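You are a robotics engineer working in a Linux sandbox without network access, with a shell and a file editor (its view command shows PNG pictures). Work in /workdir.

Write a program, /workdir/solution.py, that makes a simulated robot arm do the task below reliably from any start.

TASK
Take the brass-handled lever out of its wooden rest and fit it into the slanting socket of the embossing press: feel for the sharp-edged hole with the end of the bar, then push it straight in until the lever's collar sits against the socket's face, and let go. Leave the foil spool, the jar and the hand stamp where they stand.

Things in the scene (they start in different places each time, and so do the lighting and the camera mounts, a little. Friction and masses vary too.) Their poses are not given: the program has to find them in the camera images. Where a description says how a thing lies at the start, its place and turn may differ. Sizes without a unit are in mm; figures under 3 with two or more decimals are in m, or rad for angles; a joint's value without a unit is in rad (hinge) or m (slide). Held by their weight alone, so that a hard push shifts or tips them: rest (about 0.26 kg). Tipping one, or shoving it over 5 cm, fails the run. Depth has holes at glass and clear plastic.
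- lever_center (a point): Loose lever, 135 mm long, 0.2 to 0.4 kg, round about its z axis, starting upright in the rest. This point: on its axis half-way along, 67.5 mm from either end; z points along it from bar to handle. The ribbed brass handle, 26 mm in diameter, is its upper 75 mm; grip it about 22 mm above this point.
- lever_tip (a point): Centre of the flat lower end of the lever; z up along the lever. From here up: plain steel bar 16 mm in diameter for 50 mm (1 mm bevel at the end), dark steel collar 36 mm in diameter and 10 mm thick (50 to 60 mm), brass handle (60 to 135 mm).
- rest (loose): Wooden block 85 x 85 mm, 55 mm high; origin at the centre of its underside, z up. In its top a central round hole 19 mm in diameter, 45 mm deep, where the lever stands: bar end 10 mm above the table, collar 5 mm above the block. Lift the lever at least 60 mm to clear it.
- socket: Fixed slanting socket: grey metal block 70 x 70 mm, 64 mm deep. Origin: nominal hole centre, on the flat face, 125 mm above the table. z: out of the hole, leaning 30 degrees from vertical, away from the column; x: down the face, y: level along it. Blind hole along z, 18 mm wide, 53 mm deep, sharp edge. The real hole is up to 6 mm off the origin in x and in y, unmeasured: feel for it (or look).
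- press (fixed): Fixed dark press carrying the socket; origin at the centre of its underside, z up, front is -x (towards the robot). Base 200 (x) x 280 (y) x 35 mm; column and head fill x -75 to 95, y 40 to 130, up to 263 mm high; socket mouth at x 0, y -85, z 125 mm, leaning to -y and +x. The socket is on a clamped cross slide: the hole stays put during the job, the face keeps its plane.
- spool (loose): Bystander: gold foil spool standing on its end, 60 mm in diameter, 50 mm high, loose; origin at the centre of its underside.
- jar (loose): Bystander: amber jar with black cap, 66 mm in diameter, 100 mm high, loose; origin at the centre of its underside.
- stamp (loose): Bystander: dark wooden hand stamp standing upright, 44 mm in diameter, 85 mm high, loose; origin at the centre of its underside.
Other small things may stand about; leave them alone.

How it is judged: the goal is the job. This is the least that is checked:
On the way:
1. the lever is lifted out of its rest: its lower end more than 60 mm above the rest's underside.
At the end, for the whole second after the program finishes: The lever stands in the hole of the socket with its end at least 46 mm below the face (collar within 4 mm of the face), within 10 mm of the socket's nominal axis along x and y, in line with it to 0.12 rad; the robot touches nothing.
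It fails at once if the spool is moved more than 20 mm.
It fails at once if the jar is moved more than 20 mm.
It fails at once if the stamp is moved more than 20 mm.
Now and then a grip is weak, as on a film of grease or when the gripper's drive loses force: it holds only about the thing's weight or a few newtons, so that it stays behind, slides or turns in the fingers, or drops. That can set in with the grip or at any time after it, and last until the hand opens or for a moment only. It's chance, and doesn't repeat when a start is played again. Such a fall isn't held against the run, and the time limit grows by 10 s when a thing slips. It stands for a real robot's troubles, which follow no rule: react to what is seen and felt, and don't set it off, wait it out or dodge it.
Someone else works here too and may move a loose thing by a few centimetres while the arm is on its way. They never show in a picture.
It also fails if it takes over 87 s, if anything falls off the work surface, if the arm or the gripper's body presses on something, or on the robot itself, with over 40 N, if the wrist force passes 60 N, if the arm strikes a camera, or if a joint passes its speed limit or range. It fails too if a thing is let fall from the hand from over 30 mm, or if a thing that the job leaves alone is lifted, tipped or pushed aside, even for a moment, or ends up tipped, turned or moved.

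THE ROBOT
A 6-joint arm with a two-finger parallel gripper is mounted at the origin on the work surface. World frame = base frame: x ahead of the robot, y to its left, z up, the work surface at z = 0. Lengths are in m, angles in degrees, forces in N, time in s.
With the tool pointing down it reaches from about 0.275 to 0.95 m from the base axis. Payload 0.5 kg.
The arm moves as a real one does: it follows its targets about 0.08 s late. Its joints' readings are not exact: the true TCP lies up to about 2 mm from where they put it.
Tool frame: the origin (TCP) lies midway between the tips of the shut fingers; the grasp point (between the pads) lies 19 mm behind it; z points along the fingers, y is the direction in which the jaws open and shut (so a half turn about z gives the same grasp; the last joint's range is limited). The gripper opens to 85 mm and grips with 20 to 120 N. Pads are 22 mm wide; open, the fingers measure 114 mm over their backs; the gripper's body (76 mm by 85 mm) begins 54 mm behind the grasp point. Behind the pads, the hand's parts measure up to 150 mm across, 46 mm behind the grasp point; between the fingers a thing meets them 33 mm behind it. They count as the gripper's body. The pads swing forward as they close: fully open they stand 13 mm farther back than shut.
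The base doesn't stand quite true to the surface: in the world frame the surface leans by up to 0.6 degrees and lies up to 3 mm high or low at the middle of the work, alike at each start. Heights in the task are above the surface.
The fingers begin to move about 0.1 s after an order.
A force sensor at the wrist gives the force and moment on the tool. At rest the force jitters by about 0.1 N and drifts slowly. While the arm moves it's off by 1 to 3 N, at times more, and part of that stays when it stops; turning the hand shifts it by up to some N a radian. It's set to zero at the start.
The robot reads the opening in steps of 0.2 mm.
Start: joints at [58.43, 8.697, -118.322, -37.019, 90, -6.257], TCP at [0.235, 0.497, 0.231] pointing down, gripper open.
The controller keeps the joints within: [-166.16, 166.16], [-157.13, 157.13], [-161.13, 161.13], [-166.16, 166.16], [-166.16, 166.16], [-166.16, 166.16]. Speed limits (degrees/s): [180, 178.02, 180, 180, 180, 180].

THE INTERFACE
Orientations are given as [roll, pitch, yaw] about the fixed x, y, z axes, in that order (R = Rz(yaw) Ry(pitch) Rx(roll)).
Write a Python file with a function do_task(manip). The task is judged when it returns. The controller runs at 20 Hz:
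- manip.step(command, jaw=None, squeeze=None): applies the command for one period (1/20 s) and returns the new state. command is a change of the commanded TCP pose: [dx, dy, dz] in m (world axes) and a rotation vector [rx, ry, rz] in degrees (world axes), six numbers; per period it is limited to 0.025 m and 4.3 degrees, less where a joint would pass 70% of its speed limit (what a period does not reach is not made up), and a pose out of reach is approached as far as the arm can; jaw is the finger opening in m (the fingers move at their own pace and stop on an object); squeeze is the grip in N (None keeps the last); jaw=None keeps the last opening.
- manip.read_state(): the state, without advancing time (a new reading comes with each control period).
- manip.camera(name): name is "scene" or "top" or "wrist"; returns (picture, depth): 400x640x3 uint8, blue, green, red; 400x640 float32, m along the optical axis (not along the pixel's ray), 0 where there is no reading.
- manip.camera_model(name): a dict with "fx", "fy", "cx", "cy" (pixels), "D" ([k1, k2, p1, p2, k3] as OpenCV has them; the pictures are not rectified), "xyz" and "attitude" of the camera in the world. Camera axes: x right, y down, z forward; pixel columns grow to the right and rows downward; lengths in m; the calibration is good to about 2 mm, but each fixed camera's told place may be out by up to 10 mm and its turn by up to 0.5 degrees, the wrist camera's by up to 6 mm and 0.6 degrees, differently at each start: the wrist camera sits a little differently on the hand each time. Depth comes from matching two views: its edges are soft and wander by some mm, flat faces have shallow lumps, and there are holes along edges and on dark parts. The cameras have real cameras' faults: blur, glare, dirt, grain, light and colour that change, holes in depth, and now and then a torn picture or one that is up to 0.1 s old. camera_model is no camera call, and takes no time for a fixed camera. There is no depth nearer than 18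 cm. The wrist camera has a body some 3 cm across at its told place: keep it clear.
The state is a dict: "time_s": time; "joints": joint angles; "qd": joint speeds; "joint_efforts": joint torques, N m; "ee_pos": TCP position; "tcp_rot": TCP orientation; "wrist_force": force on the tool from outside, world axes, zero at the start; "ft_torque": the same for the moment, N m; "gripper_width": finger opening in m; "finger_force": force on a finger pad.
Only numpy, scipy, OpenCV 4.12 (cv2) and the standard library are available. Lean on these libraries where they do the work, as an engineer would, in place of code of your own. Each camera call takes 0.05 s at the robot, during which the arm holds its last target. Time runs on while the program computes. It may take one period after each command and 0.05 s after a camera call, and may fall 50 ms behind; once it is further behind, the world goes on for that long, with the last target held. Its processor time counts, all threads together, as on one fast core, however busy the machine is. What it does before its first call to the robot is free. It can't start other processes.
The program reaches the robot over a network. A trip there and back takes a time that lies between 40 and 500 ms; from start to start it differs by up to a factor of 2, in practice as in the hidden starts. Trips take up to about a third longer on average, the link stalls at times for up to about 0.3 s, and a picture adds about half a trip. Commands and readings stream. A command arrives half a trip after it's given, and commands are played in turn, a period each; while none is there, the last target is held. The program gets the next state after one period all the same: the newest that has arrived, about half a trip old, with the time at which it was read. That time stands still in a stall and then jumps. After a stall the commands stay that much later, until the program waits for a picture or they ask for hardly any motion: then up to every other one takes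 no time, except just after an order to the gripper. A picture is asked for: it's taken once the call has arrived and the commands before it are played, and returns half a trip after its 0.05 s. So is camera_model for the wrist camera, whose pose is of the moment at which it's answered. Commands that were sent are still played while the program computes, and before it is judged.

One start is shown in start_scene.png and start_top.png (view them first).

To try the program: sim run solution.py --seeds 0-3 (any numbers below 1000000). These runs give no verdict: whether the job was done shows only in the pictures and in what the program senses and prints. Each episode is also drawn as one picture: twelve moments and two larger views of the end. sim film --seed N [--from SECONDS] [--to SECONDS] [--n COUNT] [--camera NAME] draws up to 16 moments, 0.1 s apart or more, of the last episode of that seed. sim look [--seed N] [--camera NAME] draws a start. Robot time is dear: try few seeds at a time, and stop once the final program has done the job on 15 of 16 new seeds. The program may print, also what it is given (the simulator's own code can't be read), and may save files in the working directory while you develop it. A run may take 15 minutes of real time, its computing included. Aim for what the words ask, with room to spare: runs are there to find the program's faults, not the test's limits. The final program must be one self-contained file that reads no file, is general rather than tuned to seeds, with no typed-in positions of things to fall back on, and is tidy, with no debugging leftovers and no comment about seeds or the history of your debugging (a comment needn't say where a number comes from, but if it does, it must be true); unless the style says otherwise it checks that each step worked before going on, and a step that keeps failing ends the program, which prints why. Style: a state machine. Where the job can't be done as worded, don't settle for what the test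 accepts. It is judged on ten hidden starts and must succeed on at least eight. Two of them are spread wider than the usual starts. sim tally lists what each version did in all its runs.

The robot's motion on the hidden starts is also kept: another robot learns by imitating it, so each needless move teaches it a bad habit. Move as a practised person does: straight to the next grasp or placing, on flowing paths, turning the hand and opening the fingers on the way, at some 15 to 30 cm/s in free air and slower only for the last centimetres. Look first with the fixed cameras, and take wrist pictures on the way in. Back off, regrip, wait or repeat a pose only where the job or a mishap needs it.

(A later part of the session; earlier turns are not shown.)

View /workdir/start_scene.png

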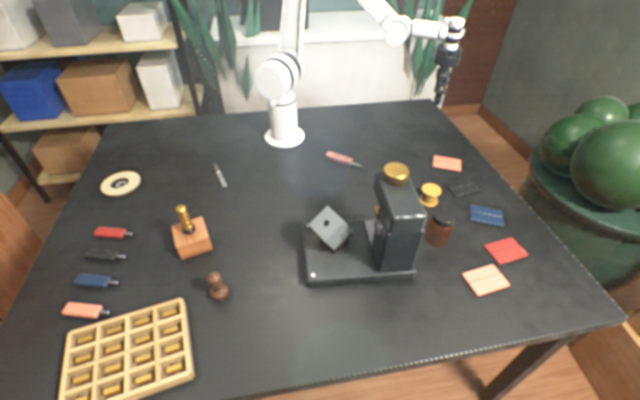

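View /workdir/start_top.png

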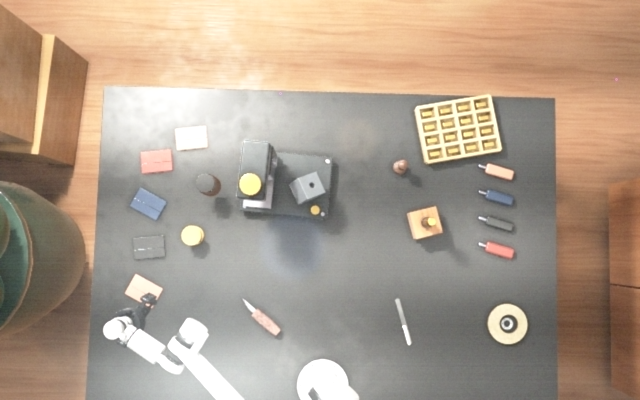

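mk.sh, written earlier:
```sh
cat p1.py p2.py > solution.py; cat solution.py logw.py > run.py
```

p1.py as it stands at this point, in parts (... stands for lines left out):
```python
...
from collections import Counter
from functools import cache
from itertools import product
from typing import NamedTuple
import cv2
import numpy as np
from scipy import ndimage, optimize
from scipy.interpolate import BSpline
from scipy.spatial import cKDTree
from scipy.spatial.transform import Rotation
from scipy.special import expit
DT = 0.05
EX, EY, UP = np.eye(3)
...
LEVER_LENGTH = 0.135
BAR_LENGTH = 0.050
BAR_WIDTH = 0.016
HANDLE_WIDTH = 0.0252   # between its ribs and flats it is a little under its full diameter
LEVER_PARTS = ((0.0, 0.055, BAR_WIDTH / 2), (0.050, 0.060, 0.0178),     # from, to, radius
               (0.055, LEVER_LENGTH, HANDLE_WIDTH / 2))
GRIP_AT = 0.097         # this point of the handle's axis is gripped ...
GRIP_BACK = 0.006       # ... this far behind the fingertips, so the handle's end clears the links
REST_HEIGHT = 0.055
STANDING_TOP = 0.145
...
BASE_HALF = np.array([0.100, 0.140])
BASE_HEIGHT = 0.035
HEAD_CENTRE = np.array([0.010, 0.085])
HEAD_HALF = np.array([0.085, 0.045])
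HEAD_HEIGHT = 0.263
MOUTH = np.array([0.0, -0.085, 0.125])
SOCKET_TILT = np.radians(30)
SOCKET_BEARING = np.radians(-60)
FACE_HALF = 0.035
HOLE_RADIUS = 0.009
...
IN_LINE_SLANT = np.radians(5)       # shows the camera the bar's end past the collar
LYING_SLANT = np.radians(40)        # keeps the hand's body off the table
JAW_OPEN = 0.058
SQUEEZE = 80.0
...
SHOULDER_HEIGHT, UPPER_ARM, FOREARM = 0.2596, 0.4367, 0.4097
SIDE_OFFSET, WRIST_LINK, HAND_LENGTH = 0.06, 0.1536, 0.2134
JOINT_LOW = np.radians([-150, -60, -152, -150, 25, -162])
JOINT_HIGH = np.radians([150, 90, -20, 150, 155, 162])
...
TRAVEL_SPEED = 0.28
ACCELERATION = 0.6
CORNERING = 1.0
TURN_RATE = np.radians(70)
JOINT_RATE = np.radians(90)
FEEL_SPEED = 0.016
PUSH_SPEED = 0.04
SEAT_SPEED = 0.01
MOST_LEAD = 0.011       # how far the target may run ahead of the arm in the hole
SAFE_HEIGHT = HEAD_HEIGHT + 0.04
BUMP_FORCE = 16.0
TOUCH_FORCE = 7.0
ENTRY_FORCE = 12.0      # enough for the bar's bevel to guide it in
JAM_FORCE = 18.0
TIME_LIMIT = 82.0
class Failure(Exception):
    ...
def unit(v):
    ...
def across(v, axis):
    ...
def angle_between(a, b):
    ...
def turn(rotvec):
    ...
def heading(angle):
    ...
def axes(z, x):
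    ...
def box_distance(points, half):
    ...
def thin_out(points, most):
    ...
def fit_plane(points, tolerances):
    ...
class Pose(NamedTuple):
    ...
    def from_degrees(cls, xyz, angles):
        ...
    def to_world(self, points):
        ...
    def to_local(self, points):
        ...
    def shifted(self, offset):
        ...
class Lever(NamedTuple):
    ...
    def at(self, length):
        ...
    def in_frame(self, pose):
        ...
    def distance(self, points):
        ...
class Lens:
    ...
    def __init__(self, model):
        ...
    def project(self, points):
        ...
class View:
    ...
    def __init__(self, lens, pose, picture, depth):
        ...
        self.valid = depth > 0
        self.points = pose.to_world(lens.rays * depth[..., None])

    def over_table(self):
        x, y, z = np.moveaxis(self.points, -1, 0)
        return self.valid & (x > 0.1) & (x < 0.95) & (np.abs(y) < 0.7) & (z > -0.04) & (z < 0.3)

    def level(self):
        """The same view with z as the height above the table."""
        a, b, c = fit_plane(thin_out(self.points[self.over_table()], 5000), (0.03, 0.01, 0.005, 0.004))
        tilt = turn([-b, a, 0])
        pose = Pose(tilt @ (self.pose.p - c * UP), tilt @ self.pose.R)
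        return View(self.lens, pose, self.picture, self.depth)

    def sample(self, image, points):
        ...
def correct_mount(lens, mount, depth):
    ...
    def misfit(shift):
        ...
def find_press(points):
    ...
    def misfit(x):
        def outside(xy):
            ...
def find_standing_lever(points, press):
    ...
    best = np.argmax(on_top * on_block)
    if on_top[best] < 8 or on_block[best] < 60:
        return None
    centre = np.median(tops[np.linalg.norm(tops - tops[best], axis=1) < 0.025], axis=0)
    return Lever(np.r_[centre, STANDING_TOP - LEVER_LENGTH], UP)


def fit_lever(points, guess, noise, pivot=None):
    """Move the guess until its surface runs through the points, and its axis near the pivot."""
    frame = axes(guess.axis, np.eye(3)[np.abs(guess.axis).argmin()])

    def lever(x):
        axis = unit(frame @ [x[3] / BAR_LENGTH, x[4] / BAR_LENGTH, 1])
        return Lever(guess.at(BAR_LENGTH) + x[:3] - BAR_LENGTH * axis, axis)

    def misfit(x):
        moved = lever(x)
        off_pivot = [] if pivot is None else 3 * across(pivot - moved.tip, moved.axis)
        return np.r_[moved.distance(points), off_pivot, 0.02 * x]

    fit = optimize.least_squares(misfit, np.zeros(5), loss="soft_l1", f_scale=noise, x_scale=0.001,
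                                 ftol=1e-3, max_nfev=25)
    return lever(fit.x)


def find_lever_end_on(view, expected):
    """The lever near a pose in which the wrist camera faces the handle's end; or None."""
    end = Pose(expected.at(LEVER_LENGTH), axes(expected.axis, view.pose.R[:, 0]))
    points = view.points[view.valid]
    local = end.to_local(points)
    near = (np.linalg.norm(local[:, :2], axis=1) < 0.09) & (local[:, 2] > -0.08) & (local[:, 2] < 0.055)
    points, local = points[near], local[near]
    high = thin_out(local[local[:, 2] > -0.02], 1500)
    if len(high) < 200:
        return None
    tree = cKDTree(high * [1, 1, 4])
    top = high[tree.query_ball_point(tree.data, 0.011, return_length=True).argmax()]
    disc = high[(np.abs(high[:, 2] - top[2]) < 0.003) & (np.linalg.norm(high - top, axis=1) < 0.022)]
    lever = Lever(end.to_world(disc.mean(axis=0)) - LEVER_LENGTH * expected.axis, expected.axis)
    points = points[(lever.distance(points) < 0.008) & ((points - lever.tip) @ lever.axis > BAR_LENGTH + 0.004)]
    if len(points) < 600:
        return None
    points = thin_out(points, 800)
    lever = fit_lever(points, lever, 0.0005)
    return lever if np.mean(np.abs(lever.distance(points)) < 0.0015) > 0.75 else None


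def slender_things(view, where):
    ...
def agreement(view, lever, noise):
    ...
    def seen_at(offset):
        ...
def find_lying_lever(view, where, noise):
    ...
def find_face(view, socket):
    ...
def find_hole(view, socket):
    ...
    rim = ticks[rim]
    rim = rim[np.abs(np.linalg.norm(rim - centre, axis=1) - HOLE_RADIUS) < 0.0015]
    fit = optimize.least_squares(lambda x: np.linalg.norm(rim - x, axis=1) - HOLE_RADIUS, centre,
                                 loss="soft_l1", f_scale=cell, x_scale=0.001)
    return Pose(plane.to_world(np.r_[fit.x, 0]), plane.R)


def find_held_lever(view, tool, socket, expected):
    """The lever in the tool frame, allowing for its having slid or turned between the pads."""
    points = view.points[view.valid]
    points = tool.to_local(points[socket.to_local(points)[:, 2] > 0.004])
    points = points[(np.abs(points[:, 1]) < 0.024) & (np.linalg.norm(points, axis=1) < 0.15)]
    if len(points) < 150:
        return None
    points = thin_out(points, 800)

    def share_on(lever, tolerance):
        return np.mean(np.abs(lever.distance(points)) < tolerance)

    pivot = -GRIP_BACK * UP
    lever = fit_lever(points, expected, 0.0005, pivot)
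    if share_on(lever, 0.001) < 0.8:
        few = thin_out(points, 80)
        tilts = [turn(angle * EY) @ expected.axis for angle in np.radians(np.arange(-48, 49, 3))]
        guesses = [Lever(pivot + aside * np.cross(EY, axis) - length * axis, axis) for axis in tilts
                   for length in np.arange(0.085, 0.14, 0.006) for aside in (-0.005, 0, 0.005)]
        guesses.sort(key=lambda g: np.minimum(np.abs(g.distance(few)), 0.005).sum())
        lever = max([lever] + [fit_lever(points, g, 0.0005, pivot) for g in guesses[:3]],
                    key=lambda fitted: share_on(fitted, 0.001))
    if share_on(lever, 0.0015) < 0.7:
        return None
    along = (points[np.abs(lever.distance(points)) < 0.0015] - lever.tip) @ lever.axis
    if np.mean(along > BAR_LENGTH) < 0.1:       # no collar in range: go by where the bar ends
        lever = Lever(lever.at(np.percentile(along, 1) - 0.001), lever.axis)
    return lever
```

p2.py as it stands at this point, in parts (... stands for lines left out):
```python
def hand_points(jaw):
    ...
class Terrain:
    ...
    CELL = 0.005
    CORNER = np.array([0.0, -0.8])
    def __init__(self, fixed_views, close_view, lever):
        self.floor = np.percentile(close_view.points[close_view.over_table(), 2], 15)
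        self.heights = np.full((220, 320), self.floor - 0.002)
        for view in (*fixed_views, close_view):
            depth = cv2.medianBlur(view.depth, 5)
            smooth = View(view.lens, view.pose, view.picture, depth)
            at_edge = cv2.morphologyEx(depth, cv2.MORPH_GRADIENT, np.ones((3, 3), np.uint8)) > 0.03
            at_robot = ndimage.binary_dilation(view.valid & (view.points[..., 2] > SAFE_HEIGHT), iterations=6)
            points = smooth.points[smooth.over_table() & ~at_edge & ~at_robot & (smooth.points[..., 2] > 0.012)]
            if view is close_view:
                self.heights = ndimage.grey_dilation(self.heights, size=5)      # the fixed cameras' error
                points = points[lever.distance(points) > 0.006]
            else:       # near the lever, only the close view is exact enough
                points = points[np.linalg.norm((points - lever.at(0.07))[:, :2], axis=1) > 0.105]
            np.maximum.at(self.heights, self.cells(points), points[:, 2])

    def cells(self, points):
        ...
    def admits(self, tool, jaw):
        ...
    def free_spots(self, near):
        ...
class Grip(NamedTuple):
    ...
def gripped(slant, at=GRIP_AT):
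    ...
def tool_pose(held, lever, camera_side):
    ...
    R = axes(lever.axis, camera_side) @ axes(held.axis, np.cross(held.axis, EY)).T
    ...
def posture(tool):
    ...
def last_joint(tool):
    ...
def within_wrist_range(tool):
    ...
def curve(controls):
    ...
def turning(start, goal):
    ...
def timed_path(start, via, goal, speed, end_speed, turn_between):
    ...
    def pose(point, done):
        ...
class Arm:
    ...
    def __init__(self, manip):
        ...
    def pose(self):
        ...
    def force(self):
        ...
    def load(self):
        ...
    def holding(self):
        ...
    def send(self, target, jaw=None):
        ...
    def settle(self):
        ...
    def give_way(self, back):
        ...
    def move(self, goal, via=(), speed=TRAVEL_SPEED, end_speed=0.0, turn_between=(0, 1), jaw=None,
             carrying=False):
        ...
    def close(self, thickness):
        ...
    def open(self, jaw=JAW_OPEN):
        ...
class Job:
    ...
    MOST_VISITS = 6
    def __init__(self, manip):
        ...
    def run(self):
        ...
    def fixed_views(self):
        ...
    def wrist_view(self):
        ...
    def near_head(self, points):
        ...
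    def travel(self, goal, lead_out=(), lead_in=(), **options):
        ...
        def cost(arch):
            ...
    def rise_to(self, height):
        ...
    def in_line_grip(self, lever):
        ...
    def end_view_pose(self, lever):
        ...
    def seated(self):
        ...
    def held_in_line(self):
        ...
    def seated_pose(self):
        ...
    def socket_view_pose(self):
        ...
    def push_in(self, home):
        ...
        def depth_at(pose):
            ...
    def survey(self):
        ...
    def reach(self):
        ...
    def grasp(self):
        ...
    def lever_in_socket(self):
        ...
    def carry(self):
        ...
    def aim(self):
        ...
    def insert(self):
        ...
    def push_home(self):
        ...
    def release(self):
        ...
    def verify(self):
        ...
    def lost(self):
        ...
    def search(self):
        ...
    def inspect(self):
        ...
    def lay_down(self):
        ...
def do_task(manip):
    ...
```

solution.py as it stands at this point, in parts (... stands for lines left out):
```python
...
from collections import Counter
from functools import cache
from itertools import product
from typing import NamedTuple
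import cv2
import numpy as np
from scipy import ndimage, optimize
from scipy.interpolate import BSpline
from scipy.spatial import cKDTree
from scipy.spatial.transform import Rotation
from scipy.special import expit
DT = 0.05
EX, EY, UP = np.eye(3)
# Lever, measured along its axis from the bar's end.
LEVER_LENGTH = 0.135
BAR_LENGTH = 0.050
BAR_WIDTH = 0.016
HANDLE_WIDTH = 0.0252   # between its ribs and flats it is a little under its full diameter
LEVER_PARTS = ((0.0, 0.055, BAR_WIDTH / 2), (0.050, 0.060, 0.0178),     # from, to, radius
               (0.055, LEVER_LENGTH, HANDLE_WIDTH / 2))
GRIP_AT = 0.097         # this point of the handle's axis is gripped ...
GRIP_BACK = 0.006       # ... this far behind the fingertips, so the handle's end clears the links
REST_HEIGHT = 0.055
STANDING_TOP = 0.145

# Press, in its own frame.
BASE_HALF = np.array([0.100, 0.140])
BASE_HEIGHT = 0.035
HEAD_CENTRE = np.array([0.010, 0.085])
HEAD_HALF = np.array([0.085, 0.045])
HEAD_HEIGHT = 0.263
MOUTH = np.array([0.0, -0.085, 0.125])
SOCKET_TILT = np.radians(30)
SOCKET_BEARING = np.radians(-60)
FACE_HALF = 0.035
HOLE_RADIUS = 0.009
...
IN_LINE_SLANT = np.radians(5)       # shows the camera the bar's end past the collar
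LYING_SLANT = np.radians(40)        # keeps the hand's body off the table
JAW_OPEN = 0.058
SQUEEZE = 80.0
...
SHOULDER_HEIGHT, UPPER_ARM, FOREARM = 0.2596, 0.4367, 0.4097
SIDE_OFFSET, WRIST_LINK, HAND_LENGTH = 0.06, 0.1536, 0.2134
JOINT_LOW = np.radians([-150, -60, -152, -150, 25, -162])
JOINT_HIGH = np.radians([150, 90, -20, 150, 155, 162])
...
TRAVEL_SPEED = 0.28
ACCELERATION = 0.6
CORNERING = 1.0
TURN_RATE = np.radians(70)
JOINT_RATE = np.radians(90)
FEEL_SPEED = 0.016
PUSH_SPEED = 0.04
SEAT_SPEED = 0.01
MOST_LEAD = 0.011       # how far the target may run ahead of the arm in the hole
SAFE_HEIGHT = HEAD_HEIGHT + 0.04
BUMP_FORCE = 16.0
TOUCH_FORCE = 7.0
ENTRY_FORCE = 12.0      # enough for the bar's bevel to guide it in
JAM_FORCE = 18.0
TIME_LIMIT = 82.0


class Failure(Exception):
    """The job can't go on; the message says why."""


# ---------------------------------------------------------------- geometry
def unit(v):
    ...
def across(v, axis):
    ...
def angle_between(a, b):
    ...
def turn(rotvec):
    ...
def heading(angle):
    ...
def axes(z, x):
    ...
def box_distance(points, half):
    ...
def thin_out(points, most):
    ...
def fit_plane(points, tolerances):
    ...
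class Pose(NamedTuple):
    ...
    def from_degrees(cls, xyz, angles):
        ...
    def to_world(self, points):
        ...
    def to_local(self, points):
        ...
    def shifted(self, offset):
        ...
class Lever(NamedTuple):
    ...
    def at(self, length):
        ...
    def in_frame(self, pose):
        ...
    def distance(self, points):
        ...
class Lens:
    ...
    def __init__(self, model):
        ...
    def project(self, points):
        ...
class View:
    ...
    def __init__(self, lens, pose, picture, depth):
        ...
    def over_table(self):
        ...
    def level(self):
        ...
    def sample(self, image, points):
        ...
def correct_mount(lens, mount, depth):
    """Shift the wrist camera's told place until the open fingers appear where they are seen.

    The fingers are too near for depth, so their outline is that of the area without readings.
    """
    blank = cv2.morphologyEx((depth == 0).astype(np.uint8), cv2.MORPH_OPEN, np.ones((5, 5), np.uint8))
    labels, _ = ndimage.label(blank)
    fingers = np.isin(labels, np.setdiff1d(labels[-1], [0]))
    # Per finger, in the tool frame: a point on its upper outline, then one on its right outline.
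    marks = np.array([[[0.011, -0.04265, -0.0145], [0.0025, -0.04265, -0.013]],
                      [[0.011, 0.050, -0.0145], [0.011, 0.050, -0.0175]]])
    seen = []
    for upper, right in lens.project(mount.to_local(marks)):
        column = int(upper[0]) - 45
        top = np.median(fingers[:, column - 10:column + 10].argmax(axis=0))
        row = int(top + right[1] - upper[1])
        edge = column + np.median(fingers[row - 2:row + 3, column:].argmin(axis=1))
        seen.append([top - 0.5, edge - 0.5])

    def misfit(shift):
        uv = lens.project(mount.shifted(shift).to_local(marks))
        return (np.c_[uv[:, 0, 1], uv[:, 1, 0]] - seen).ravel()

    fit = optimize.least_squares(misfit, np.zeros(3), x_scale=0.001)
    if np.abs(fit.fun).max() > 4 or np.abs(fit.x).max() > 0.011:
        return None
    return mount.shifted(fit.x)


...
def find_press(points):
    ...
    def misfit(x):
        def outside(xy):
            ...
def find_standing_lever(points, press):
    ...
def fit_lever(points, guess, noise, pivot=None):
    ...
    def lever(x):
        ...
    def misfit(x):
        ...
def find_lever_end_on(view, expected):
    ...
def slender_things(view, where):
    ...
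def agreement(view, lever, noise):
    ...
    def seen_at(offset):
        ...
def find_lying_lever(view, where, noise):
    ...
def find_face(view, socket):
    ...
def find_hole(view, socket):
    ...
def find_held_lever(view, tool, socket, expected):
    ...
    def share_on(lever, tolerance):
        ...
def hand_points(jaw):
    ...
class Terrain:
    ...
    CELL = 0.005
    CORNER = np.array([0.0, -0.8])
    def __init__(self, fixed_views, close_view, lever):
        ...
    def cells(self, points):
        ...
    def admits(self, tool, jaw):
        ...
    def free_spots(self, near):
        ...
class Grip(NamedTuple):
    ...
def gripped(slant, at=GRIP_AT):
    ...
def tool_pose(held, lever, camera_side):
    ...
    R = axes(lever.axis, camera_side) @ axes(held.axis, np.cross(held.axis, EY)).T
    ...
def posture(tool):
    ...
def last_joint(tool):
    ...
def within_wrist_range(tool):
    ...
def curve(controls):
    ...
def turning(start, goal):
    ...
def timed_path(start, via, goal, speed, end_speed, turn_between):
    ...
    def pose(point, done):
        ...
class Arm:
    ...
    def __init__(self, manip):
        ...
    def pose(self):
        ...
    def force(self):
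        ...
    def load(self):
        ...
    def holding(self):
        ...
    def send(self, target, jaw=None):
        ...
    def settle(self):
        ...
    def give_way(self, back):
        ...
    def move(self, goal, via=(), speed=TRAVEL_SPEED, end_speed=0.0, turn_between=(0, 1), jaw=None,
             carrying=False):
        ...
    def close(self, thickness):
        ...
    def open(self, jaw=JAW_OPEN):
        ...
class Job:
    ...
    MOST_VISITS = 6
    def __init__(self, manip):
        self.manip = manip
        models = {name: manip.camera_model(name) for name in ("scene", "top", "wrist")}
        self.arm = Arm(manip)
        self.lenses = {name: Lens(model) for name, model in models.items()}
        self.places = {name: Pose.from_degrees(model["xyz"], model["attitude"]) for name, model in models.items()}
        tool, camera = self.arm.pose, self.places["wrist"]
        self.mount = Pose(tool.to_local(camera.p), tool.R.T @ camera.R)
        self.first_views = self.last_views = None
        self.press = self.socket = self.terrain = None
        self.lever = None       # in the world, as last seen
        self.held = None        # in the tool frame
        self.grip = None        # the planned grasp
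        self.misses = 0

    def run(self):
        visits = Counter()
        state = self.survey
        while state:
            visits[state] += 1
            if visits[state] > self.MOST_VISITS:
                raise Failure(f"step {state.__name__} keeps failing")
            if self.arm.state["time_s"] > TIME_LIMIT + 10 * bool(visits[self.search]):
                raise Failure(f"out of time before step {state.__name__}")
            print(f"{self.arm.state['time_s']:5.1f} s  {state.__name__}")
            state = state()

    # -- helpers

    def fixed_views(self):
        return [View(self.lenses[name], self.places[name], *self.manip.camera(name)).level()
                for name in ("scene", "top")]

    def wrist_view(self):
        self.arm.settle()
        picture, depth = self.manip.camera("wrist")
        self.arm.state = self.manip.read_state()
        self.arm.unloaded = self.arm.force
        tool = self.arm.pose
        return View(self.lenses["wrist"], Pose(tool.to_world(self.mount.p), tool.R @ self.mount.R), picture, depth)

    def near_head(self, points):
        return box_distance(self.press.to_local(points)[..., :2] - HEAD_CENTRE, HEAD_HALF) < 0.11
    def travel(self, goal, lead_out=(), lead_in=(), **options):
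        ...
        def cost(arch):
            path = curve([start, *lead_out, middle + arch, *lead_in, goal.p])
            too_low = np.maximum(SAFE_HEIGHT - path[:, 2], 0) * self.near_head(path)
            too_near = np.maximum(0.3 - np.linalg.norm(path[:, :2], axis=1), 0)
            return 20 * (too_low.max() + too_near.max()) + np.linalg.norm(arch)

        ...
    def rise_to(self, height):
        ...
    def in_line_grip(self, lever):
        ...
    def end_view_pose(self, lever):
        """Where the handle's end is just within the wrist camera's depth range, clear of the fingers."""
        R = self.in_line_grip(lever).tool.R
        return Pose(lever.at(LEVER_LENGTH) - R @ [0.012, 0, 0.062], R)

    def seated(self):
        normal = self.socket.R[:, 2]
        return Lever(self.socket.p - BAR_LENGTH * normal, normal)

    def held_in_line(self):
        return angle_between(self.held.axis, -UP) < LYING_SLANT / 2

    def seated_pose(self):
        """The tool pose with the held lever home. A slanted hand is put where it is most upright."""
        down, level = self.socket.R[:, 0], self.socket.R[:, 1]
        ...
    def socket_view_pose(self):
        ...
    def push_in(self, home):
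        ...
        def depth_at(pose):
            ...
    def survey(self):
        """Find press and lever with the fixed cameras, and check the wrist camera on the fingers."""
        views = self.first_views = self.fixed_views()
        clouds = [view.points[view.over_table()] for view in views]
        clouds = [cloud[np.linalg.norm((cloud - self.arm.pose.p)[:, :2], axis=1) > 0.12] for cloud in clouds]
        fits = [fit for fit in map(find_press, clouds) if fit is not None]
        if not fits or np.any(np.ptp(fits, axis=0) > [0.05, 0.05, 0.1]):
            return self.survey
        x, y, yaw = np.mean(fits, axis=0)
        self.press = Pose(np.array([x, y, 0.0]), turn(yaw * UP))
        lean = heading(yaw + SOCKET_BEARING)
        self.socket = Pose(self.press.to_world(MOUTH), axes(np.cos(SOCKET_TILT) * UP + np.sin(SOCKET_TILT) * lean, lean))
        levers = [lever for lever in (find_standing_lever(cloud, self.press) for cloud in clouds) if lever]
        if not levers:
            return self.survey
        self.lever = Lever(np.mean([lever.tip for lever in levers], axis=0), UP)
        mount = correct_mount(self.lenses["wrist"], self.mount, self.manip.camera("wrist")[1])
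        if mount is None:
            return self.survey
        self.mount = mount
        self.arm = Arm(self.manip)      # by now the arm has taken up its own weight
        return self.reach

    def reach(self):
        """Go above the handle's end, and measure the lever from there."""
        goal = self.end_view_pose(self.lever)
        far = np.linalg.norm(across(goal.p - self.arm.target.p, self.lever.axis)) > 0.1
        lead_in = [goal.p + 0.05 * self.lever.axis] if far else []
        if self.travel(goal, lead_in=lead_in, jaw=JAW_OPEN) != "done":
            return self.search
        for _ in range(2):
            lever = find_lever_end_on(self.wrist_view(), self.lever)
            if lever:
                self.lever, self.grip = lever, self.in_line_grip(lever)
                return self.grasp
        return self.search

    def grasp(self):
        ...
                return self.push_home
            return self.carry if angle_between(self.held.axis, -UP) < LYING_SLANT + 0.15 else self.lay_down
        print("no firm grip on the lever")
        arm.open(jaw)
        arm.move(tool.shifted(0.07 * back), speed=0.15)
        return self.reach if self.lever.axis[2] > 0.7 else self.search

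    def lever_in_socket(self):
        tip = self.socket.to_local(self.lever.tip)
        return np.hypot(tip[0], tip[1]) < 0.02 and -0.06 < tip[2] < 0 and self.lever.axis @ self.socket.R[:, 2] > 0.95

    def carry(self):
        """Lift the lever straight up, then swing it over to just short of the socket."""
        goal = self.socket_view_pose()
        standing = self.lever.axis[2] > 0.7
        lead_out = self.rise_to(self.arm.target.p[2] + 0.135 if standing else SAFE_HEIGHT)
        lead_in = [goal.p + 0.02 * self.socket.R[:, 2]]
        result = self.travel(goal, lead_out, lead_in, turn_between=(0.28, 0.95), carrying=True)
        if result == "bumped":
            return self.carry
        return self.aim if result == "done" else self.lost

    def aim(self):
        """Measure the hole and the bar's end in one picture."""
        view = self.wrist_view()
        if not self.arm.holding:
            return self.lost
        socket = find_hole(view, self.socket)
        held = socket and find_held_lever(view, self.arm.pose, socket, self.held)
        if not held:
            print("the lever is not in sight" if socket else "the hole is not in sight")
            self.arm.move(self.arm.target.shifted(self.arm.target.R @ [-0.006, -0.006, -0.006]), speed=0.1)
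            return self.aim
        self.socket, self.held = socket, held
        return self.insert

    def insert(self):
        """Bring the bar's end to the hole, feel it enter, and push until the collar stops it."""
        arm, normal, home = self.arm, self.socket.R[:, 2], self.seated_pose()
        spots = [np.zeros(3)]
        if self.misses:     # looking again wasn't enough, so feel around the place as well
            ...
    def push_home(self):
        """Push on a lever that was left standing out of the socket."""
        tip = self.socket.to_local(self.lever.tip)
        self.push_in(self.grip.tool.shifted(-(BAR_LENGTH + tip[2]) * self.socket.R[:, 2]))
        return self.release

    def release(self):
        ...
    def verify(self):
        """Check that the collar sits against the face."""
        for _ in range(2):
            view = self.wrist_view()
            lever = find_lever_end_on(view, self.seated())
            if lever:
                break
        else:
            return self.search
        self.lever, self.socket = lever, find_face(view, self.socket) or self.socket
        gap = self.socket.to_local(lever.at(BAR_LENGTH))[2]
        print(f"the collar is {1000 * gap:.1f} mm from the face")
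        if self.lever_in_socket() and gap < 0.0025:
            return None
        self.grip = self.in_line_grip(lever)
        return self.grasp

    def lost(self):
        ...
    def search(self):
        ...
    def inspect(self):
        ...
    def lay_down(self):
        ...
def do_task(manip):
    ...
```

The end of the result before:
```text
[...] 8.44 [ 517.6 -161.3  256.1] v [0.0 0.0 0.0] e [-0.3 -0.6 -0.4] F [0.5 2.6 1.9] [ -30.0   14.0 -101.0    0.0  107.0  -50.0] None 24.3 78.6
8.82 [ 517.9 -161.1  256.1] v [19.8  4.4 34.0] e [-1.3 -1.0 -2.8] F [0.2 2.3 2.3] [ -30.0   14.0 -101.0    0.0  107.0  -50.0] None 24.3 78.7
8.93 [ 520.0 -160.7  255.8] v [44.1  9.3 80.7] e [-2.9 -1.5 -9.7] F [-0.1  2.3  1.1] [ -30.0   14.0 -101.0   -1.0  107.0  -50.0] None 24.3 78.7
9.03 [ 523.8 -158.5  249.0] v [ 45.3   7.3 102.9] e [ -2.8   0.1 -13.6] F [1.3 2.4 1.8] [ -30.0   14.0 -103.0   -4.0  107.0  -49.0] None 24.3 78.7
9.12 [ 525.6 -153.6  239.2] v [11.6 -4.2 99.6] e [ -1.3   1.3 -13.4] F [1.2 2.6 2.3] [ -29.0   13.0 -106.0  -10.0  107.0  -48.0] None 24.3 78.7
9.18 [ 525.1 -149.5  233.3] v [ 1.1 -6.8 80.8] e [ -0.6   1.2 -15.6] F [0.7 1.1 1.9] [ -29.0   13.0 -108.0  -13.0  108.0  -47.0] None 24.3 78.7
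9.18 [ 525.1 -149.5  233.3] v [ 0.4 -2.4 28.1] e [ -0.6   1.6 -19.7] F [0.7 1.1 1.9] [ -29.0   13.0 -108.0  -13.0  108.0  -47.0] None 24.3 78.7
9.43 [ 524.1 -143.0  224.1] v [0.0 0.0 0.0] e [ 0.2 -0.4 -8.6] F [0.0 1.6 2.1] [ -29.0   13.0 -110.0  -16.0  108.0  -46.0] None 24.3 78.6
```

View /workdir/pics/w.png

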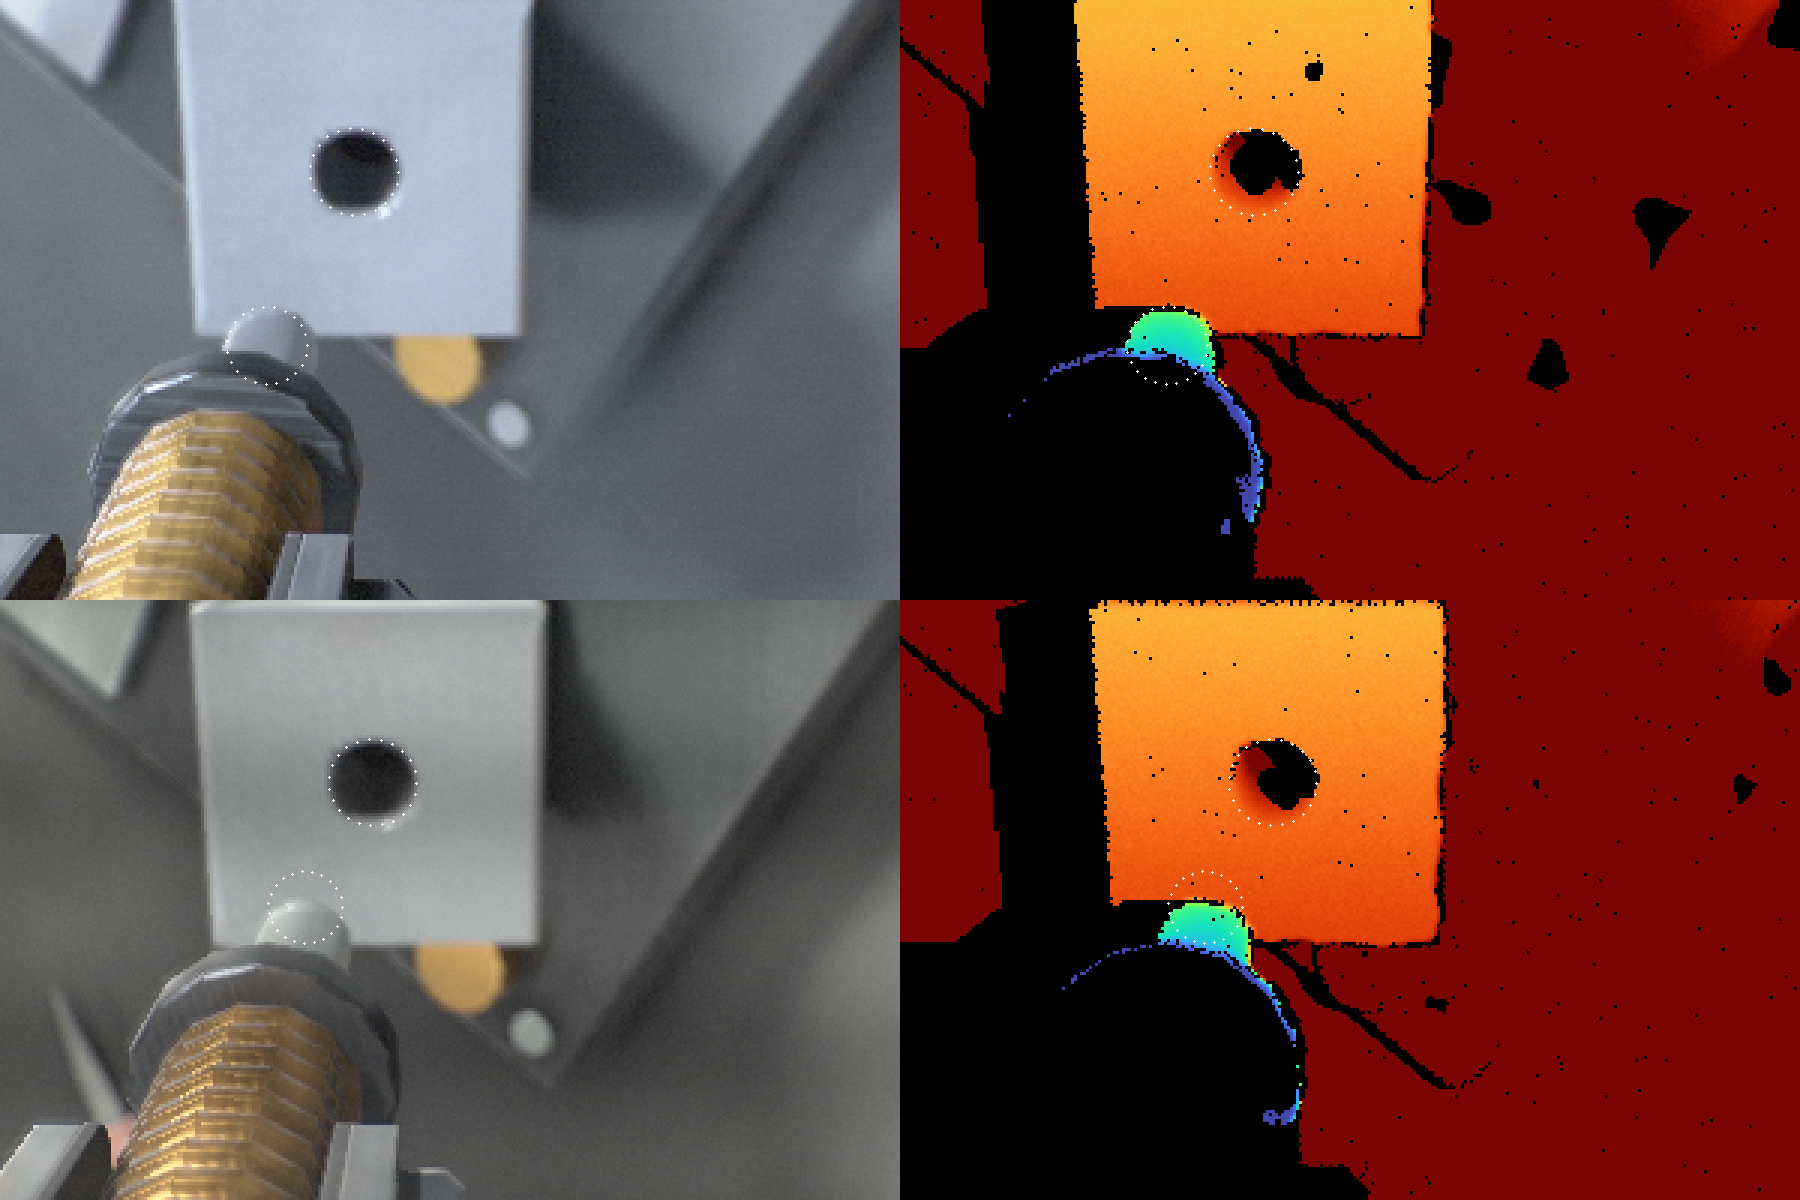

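```bash
cd /workdir; python3 - <<'E'
s=open('p1.py').read()
a=s.index("def fit_lever(");b=s.index("def find_lever_end_on")
s=s[:a]+'''def fit_lever(points, guess, noise, prior=lambda lever: []):
    """Move the guess until its surface runs through the points; prior(lever) gives further misfits."""
    frame = axes(guess.axis, np.eye(3)[np.abs(guess.axis).argmin()])

    def moved(x):
        axis = unit(frame @ [x[3] / BAR_LENGTH, x[4] / BAR_LENGTH, 1])
        return Lever(guess.at(BAR_LENGTH) + x[:3] - BAR_LENGTH * axis, axis)

    def misfit(x):
        lever = moved(x)
        return np.r_[lever.distance(points), prior(lever), 0.02 * x]

    fit = optimize.least_squares(misfit, np.zeros(5), loss="soft_l1", f_scale=noise, x_scale=0.001,
                                 ftol=1e-3, max_nfev=25)
    return moved(fit.x)


'''+s[b:]
a=s.index("def find_held_lever(")
s=s[:a]+'''def find_held_lever(view, tool, socket, expected):
    """The lever in the tool frame, allowing for its having slid or turned between the pads; or None."""
    points = view.points[view.valid & ~view.edges(0.012)]
    points = tool.to_local(points[socket.to_local(points)[:, 2] > 0.004])
    points = points[(np.abs(points[:, 1]) < 0.024) & (np.linalg.norm(points, axis=1) < 0.15)]
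    if len(points) < 100:
        return None
    points = thin_out(points, 800)
    pivot = -GRIP_BACK * UP

    def between_pads(lever):
        """The axis passes the pivot: surely along the jaws' travel, and most likely across it."""
        off = across(pivot - lever.tip, lever.axis)
        return np.repeat([off[1], off @ np.cross(EY, lever.axis)], [len(points) // 4, len(points) // 10])

    def share_on(lever):
        return np.mean(np.abs(lever.distance(points)) < 0.0013)

    lever = fit_lever(points, expected, 0.0005, between_pads)
    if share_on(lever) < 0.85:
        few = thin_out(points, 80)
        tilts = [turn(angle * EY) @ expected.axis for angle in np.radians(np.arange(-48, 49, 3))]
        guesses = [Lever(pivot + aside * np.cross(EY, axis) - length * axis, axis) for axis in tilts
                   for length in np.arange(0.085, 0.14, 0.006) for aside in (-0.005, 0, 0.005)]
        guesses.sort(key=lambda guess: np.minimum(np.abs(guess.distance(few)), 0.005).sum())
        lever = max([lever] + [fit_lever(points, guess, 0.0005, between_pads) for guess in guesses[:3]], key=share_on)
    if share_on(lever) < 0.7:
        return None
    # The collar may be too near for depth. Then the length is taken from where the bar ends.
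    on_bar = np.abs(np.linalg.norm(across(points - lever.tip, lever.axis), axis=1) - BAR_WIDTH / 2) < 0.0015
    if on_bar.mean() > 0.8:
        lever = Lever(lever.at(np.percentile((points[on_bar] - lever.tip) @ lever.axis, 1) - 0.001), lever.axis)
    return lever
'''
s=s.replace('''    def level(self):''','''    def edges(self, jump):
        """The pixels next to a jump in depth, whose readings lie between the two sides."""
        farthest = ndimage.maximum_filter(self.depth, 3)
        return farthest - ndimage.minimum_filter(np.where(self.valid, self.depth, np.inf), 3) > jump

    def level(self):''')
open('p1.py','w').write(s)
s=open('p2.py').read()
s=s.replace('''            depth = cv2.medianBlur(view.depth, 5)
            smooth = View(view.lens, view.pose, view.picture, depth)
            at_edge = cv2.morphologyEx(depth, cv2.MORPH_GRADIENT, np.ones((3, 3), np.uint8)) > 0.03
''','''            smooth = View(view.lens, view.pose, view.picture, cv2.medianBlur(view.depth, 5))
''').replace("~at_edge &","~smooth.edges(0.03) &")
open('p2.py','w').write(s)
E
sh mk.sh; cat > t6.py <<'E'
from solution import *
import pickle,sys
np.set_printoptions(precision=1,suppress=True,linewidth=200,floatmode='fixed')
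def tp(st): return Pose.from_degrees(st['ee_pos'],st['tcp_rot'])
for f in sys.argv[1:]:
    d=pickle.load(open(f,'rb'));m,st=d['models']['wrist'];L=Lens(m);c=Pose.from_degrees(m['xyz'],m['attitude']);T=tp(st)
    mount=Pose(T.to_local(c.p),T.R.T@c.R);W=[p for p in d['pics'] if p[0]=='wrist'];mm=correct_mount(L,mount,W[0][2])
    m=d['models']['top'][0];v=View(Lens(m),Pose.from_degrees(m['xyz'],m['attitude']),*d['pics'][1][1:3]).level()
    P=v.points[v.over_table()];x=find_press(P);pr=Pose(np.r_[x[:2],0],turn(x[2]*UP))
    h=heading(x[2]+SOCKET_BEARING);S=Pose(pr.to_world(MOUTH),axes(h*.5+UP*.866025,h))
    A=[p for p in W if 0.02<p[3]['gripper_width']<.03]
    for p in A[-1:]:
        T=tp(p[3]);v=View(L,Pose(T.to_world(mm.p),T.R@mm.R),p[1],p[2]);H=find_hole(v,S)
        if H is None: print(f,'no hole');continue
        sl=angle_between(-T.R[:,2],S.R[:,2])>.4
        l=find_held_lever(v,T,H,gripped(LYING_SLANT if sl else IN_LINE_SLANT))
        if l is None: print(f,None);continue
        q=v.points[v.valid&~v.edges(.012)];q=T.to_local(q[H.to_local(q)[:,2]>.004]);q=q[(abs(q[:,1])<.024)&(np.linalg.norm(q,axis=1)<.15)]
        s=(q-l.tip)@l.axis
        print(f,(mm.p-mount.p)*1e3,'tip',l.tip*1e3,'ax',np.degrees([np.arctan2(-l.axis[0],-l.axis[2]),l.axis[1]]),'piv',across(-GRIP_BACK*UP-l.tip,l.axis)*1e3,len(q),'bar %.2f share %.2f end %.1f'%(np.mean(s<.045),np.mean(abs(l.distance(q))<.0013),np.percentile(s,1)*1e3))
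E
python3 t6.py $(ls data/r1790* data/r1791* data/r182* data/r183* data/r184*)
```

```text
data/r17906190.pkl [-3.8 -0.6 -2.9] tip [ 7.3 -0.5 90.9] ax [4.5 0.3] piv [ 0.3 -0.0 -0.0] 1736 bar 0.14 share 0.98 end 2.6
data/r17906191.pkl [0.3 0.7 2.1] tip [ 7.4 -0.2 90.3] ax [4.6 0.1] piv [ 0.3  0.0 -0.0] 628 bar 0.46 share 0.98 end 4.8
data/r17906580.pkl [ 0.9 -0.9  4.0] tip [ 6.5  0.0 91.6] ax [ 4.0 -0.0] piv [ 0.3  0.0 -0.0] 629 bar 0.50 share 0.98 end 3.5
data/r17919717.pkl [-0.3  0.8 -5.3] tip [ 6.8  0.4 92.0] ax [ 4.1 -0.2] piv [ 0.1 -0.0 -0.0] 2174 bar 0.10 share 0.98 end 7.1
data/r18264618.pkl [ 4.2  4.6 -3.2] tip [60.7 -1.8 69.7] ax [38.8  1.0] piv [ 0.1 -0.0 -0.1] 2447 bar 0.99 share 0.98 end 0.2
data/r18265293.pkl [1.0 2.5 1.1] tip [62.2  1.3 71.8] ax [38.7 -0.7] piv [ 0.1  0.0 -0.1] 2209 bar 1.00 share 0.98 end -0.1
data/r18273994.pkl [ 0.8 -1.5  1.2] tip [61.2  2.8 69.1] ax [39.2 -1.7] piv [ 0.0  0.0 -0.0] 1910 bar 1.00 share 0.99 end 0.6
data/r18274912.pkl [ 5.6 -0.6 -3.2] tip [61.7 -2.7 69.9] ax [39.2  1.6] piv [ 0.0  0.0 -0.0] 2450 bar 0.98 share 0.98 end 0.2
data/r18373991.pkl [ 3.1 -0.5  0.9] tip [ 6.6 -0.1 90.4] ax [4.1 0.0] piv [ 0.4  0.1 -0.0] 1245 bar 0.30 share 0.97 end 2.5
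data/r18375355.pkl [-0.2  6.4  3.4] tip [ 7.0 -0.3 91.2] ax [4.1 0.2] piv [-0.0  0.0  0.0] 497 bar 0.64 share 0.98 end 0.2
data/r18375797.pkl [-1.6  1.2  3.9] tip [ 7.4  0.2 92.4] ax [ 4.3 -0.1] piv [ 0.1  0.0 -0.0] 386 bar 0.76 share 0.87 end -47.3
data/r18376024.pkl [ 0.9 -2.2  2.1] tip [ 6.8 -1.6 91.0] ax [4.5 0.9] piv [ 0.8  0.0 -0.1] 889 bar 0.35 share 0.99 end 5.1
data/r18395807.pkl [-2.9  2.0  3.1] tip [ 6.2 -0.2 91.4] ax [3.8 0.1] piv [ 0.3  0.0 -0.0] 514 bar 0.57 share 0.97 end 3.3
data/r18396607.pkl [ 2.2  4.0 -0.4] tip [ 6.2 -0.9 91.2] ax [3.9 0.5] piv [ 0.4  0.0 -0.0] 1782 bar 0.17 share 0.97 end 8.0
data/r18396826.pkl [ 4.0 -0.2  4.0] tip [ 8.0 -0.1 90.8] ax [4.8 0.0] piv [ 0.2  0.0 -0.0] 727 bar 0.52 share 0.98 end 5.0
data/r18410933.pkl [3.9 2.0 2.3] tip [ 8.5  0.4 96.7] ax [ 4.8 -0.2] piv [ 0.2 -0.0 -0.0] 2396 bar 0.14 share 0.98 end 6.2
data/r18417877.pkl [0.2 0.5 2.5] tip [ 7.4 -0.7 90.9] ax [4.4 0.4] piv [ 0.1  0.0 -0.0] 646 bar 0.47 share 0.98 end 3.3
data/r18418001.pkl [-1.3  0.7  1.2] tip [ 6.5 -0.5 91.1] ax [4.0 0.3] piv [ 0.4  0.0 -0.0] 600 bar 0.47 share 0.98 end 0.0
data/r18418747.pkl [ 3.1  0.2 -2.9] tip [ 6.2 -0.1 90.0] ax [3.8 0.1] piv [ 0.3 -0.0 -0.0] 2067 bar 0.15 share 0.98 end 6.2
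data/r18431130.pkl [2.0 0.2 4.4] tip [ 7.2 -1.3 91.1] ax [4.3 0.8] piv [ 0.2  0.0 -0.0] 584 bar 0.61 share 0.97 end 4.3
```

```bash
cd /workdir; python3 - <<'E'
def rep(s,a,b):
    assert a in s,a
    return s.replace(a,b)
s=open('p1.py').read()
s=rep(s,"GRIP_AT = 0.097 ","GRIP_AT = 0.101 ")
s=rep(s,"TIME_LIMIT = 82.0\n","")
s=rep(s,'''    on_bar = np.abs(np.linalg.norm(across(points - lever.tip, lever.axis), axis=1) - BAR_WIDTH / 2) < 0.0015
    if on_bar.mean() > 0.8:''','''    points = points[np.abs(lever.distance(points)) < 0.006]
    on_bar = np.abs(np.linalg.norm(across(points - lever.tip, lever.axis), axis=1) - BAR_WIDTH / 2) < 0.0015
    if on_bar.mean() > 0.85:''')
s=rep(s,'''        top = np.median(fingers[:, column - 10:column + 10].argmax(axis=0))
        row = int(top + right[1] - upper[1])
        edge = column + np.median(fingers[row - 2:row + 3, column:].argmin(axis=1))
        seen.append([top - 0.5, edge - 0.5])
''','''        tops = fingers[:, column - 15:column + 15].argmax(axis=0)
        row = int(np.median(tops) + right[1] - upper[1])
        edges = column + fingers[row - 4:row + 5, column:].argmin(axis=1)
        if not tops.all() or np.ptp(tops) > 3 or np.ptp(edges) > 6:     # something else has no depth there
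            return None
        seen.append([np.median(tops) - 0.5, np.median(edges) - 0.5])
''')
s=rep(s,"appear where they are seen.\n","appear where they are seen; or None.\n")
open('p1.py','w').write(s)
s=open('p2.py').read()
s=rep(s,'''            if self.arm.state["time_s"] > TIME_LIMIT + 10 * bool(visits[self.search]):
                raise Failure(f"out of time before step {state.__name__}")
''','')
s=rep(s,"20 * (too_low.max() + too_near.max())","150 * np.mean(too_low + too_near)")
s=rep(s,"[0.012, 0, 0.062]","[0.02, 0, 0.062]")
s=rep(s,'''        self.first_views = self.last''','''        self.mount_checked = False
        self.first_views = self.last''')
s=rep(s,'''        self.lever = Lever(np.mean([lever.tip for lever in levers], axis=0), UP)
        mount = correct_mount(self.lenses["wrist"], self.mount, self.manip.camera("wrist")[1])
        if mount is None:
            return self.survey
        self.mount = mount
''','''        tips = [lever.tip for lever in levers if np.linalg.norm(lever.tip - levers[0].tip) < 0.06]
        self.lever = Lever(np.mean(tips, axis=0), UP)
        self.check_mount(self.manip.camera("wrist")[1])
''')
s=rep(s,'''    def wrist_view(self):
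        self.arm.settle()
        picture, depth = self.manip.camera("wrist")
        self.arm.state = self.manip.read_state()
''','''    def check_mount(self, depth):
        if not self.mount_checked and self.arm.state["gripper_width"] > 0.084:
            mount = correct_mount(self.lenses["wrist"], self.mount, depth)
            self.mount, self.mount_checked = mount or self.mount, mount is not None

    def wrist_view(self):
        """Come to rest in free air and take a wrist picture."""
        self.arm.settle()
        picture, depth = self.manip.camera("wrist")
        self.arm.state = self.manip.read_state()
        self.check_mount(depth)
''')
s=rep(s,'''lead_in=lead_in, jaw=JAW_OPEN) != "done":''','''lead_in=lead_in, jaw=JAW_OPEN if self.mount_checked else 0.085) != "done":''')
s=rep(s,'''                return self.grasp
        return self.search

    def grasp''','''                return self.verify if self.lever_in_socket() else self.grasp
        for view in self.fixed_views():     # someone may have moved the rest
            lever = find_standing_lever(view.points[view.over_table()], self.press)
            if lever and np.linalg.norm(lever.tip - self.lever.tip) > 0.015:
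                self.lever = lever
                return self.reach
        return self.search

    def grasp''')
s=rep(s,"self.arm.target.p[2] + 0.135 if","self.grip.tool.p[2] + 0.135 if")
s=rep(s,'''        self.socket, self.held = socket, held
        return self.insert
''','''        self.socket, self.held = socket, held
        goal = self.socket_view_pose()
        if Rotation.from_matrix(goal.R @ self.arm.target.R.T).magnitude() > 0.25:
            print("the lever has turned in the fingers")
            self.arm.move(goal, [(self.arm.target.p + goal.p) / 2 + 0.04 * socket.R[:, 2]], speed=0.15)
            return self.aim
        return self.insert
''')
s=rep(s,'''        """Push on a lever that was left standing out of the socket."""
        tip = self.socket.to_local(self.lever.tip)
        self.push_in(self.grip.tool.shifted(-(BAR_LENGTH + tip[2]) * self.socket.R[:, 2]))
''','''        """Straighten a lever that was left standing out of the socket, and push it in."""
        home = self.seated_pose()
        self.arm.move(home.shifted(self.collar_gap() * self.socket.R[:, 2]), speed=FEEL_SPEED)
        self.push_in(home)
''')
a=s.index("    def lever_in_socket");b=s.index("    def carry(")
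blk=s[a:b];s=s[:a]+s[b:]
s=rep(s,"    def held_in_line",blk+'''    def collar_gap(self):
        return self.socket.to_local(self.lever.at(BAR_LENGTH))[2]

    def held_in_line''')
s=rep(s,"gap = self.socket.to_local(lever.at(BAR_LENGTH))[2]","gap = self.collar_gap()")
open('p2.py','w').write(s)
E
sh mk.sh; python3 t6.py $(ls data/r1790* data/r182* data/r183* data/r184*) | cut -c1-110
cat > fmt.sh <<'E'
grep -v drawn | awk '/^seed/{printf "\n%s\n   ",$0;next}{gsub(/^ +/,"");gsub(/peaks.*limit\): /,"");printf "%s | ",$0}'
E
cat > dist.py <<'E'

_survey=Job.survey
def survey(self):
    r=_survey(self)
    a=int(self.press.p[0]*1e4)%4*np.pi/2
    print('SHIFT',np.degrees(a))
    self.lever=Lever(self.lever.tip+.055*self.socket.R@heading(a)*[1,1,0],UP); return r
Job.survey=survey
_v=Job.verify
def verify(self):
    r=_v(self)
    if r is None and not getattr(self,'again',0):
        self.again=1;self.grip=self.in_line_grip(self.lever);return self.grasp
    return r
Job.verify=verify
E
cat solution.py dist.py logw.py > rund.py; sim run rund.py --seeds 12,15,24,25 | sh fmt.sh
```

```text

seed 12: ran (18.32 s, 0.35 s of it while the program computed)
   {'wrist_N': 12.7, 'joint_speed': 0.23} | printed: | 0.0 s  survey | SHIFT 270.0 | 0.6 s  reach | 4.8 s  grasp | 6.5 s  carry | 8.7 s  aim | 9.0 s  insert | the bar stops 50.2 mm below the face | 12.1 s  release | 13.2 s  verify | the collar is 0.7 mm from the face | 13.6 s  grasp | 15.1 s  push_home | 15.4 s  release | 16.6 s  verify | the collar is 0.7 mm from the face | The lever is home in the socket. | log data/r18664750.pkl | 
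seed 15: ran (19.76 s, 0.38 s of it while the program computed)
   {'wrist_N': 16.9, 'joint_speed': 0.31} | printed: | 0.0 s  survey | SHIFT 90.0 | 0.6 s  reach | 5.1 s  reach | 6.2 s  grasp | 7.8 s  carry | 9.7 s  aim | 10.2 s  insert | the bar stops 50.2 mm below the face | 13.5 s  release | 14.7 s  verify | the collar is 0.4 mm from the face | 15.1 s  grasp | 16.6 s  push_home | 16.9 s  release | 18.0 s  verify | the collar is 0.4 mm from the face | The lever is home in the socket. | log data/r18666390.pkl | 
seed 24: ran (20.97 s, 0.28 s of it while the program computed)
   {'wrist_N': 15.72, 'joint_speed': 0.25} | printed: | 0.0 s  survey | SHIFT 0.0 | 0.6 s  reach | 5.0 s  grasp | 6.4 s  carry | 7.2 s  lost | 7.2 s  reach | 7.8 s  grasp | 9.2 s  carry | 11.5 s  aim | 11.7 s  insert | the bar stops 50.6 mm below the face | 14.9 s  release | 16.1 s  verify | the collar is 0.4 mm from the face | 16.4 s  grasp | 17.8 s  push_home | 18.1 s  release | 19.3 s  verify | the collar is 0.6 mm from the face | The lever is home in the socket. | log data/r18680625.pkl | 
seed 25: ran (17.8 s, 0.25 s of it while the program computed)
   {'wrist_N': 15.9, 'joint_speed': 0.39} | printed: | 0.0 s  survey | SHIFT 0.0 | 0.5 s  reach | 4.7 s  grasp | 6.2 s  carry | 7.8 s  aim | 8.6 s  insert | the bar stops 50.3 mm below the face | 11.8 s  release | 12.9 s  verify | the collar is 0.4 mm from the face | 13.2 s  grasp | 14.6 s  push_home | 14.9 s  release | 16.1 s  verify | the collar is 0.4 mm from the face | The lever is home in the socket. | log data/r18664961.pkl | 4 run | 
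Traceback (most recent call last):
  File "/workdir/t6.py", line 13, in <module>
    T=tp(p[3]);v=View(L,Pose(T.to_world(mm.p),T.R@mm.R),p[1],p[2]);H=find_hole(v,S)
                                        ^^^^
AttributeError: 'NoneType' object has no attribute 'p'
```

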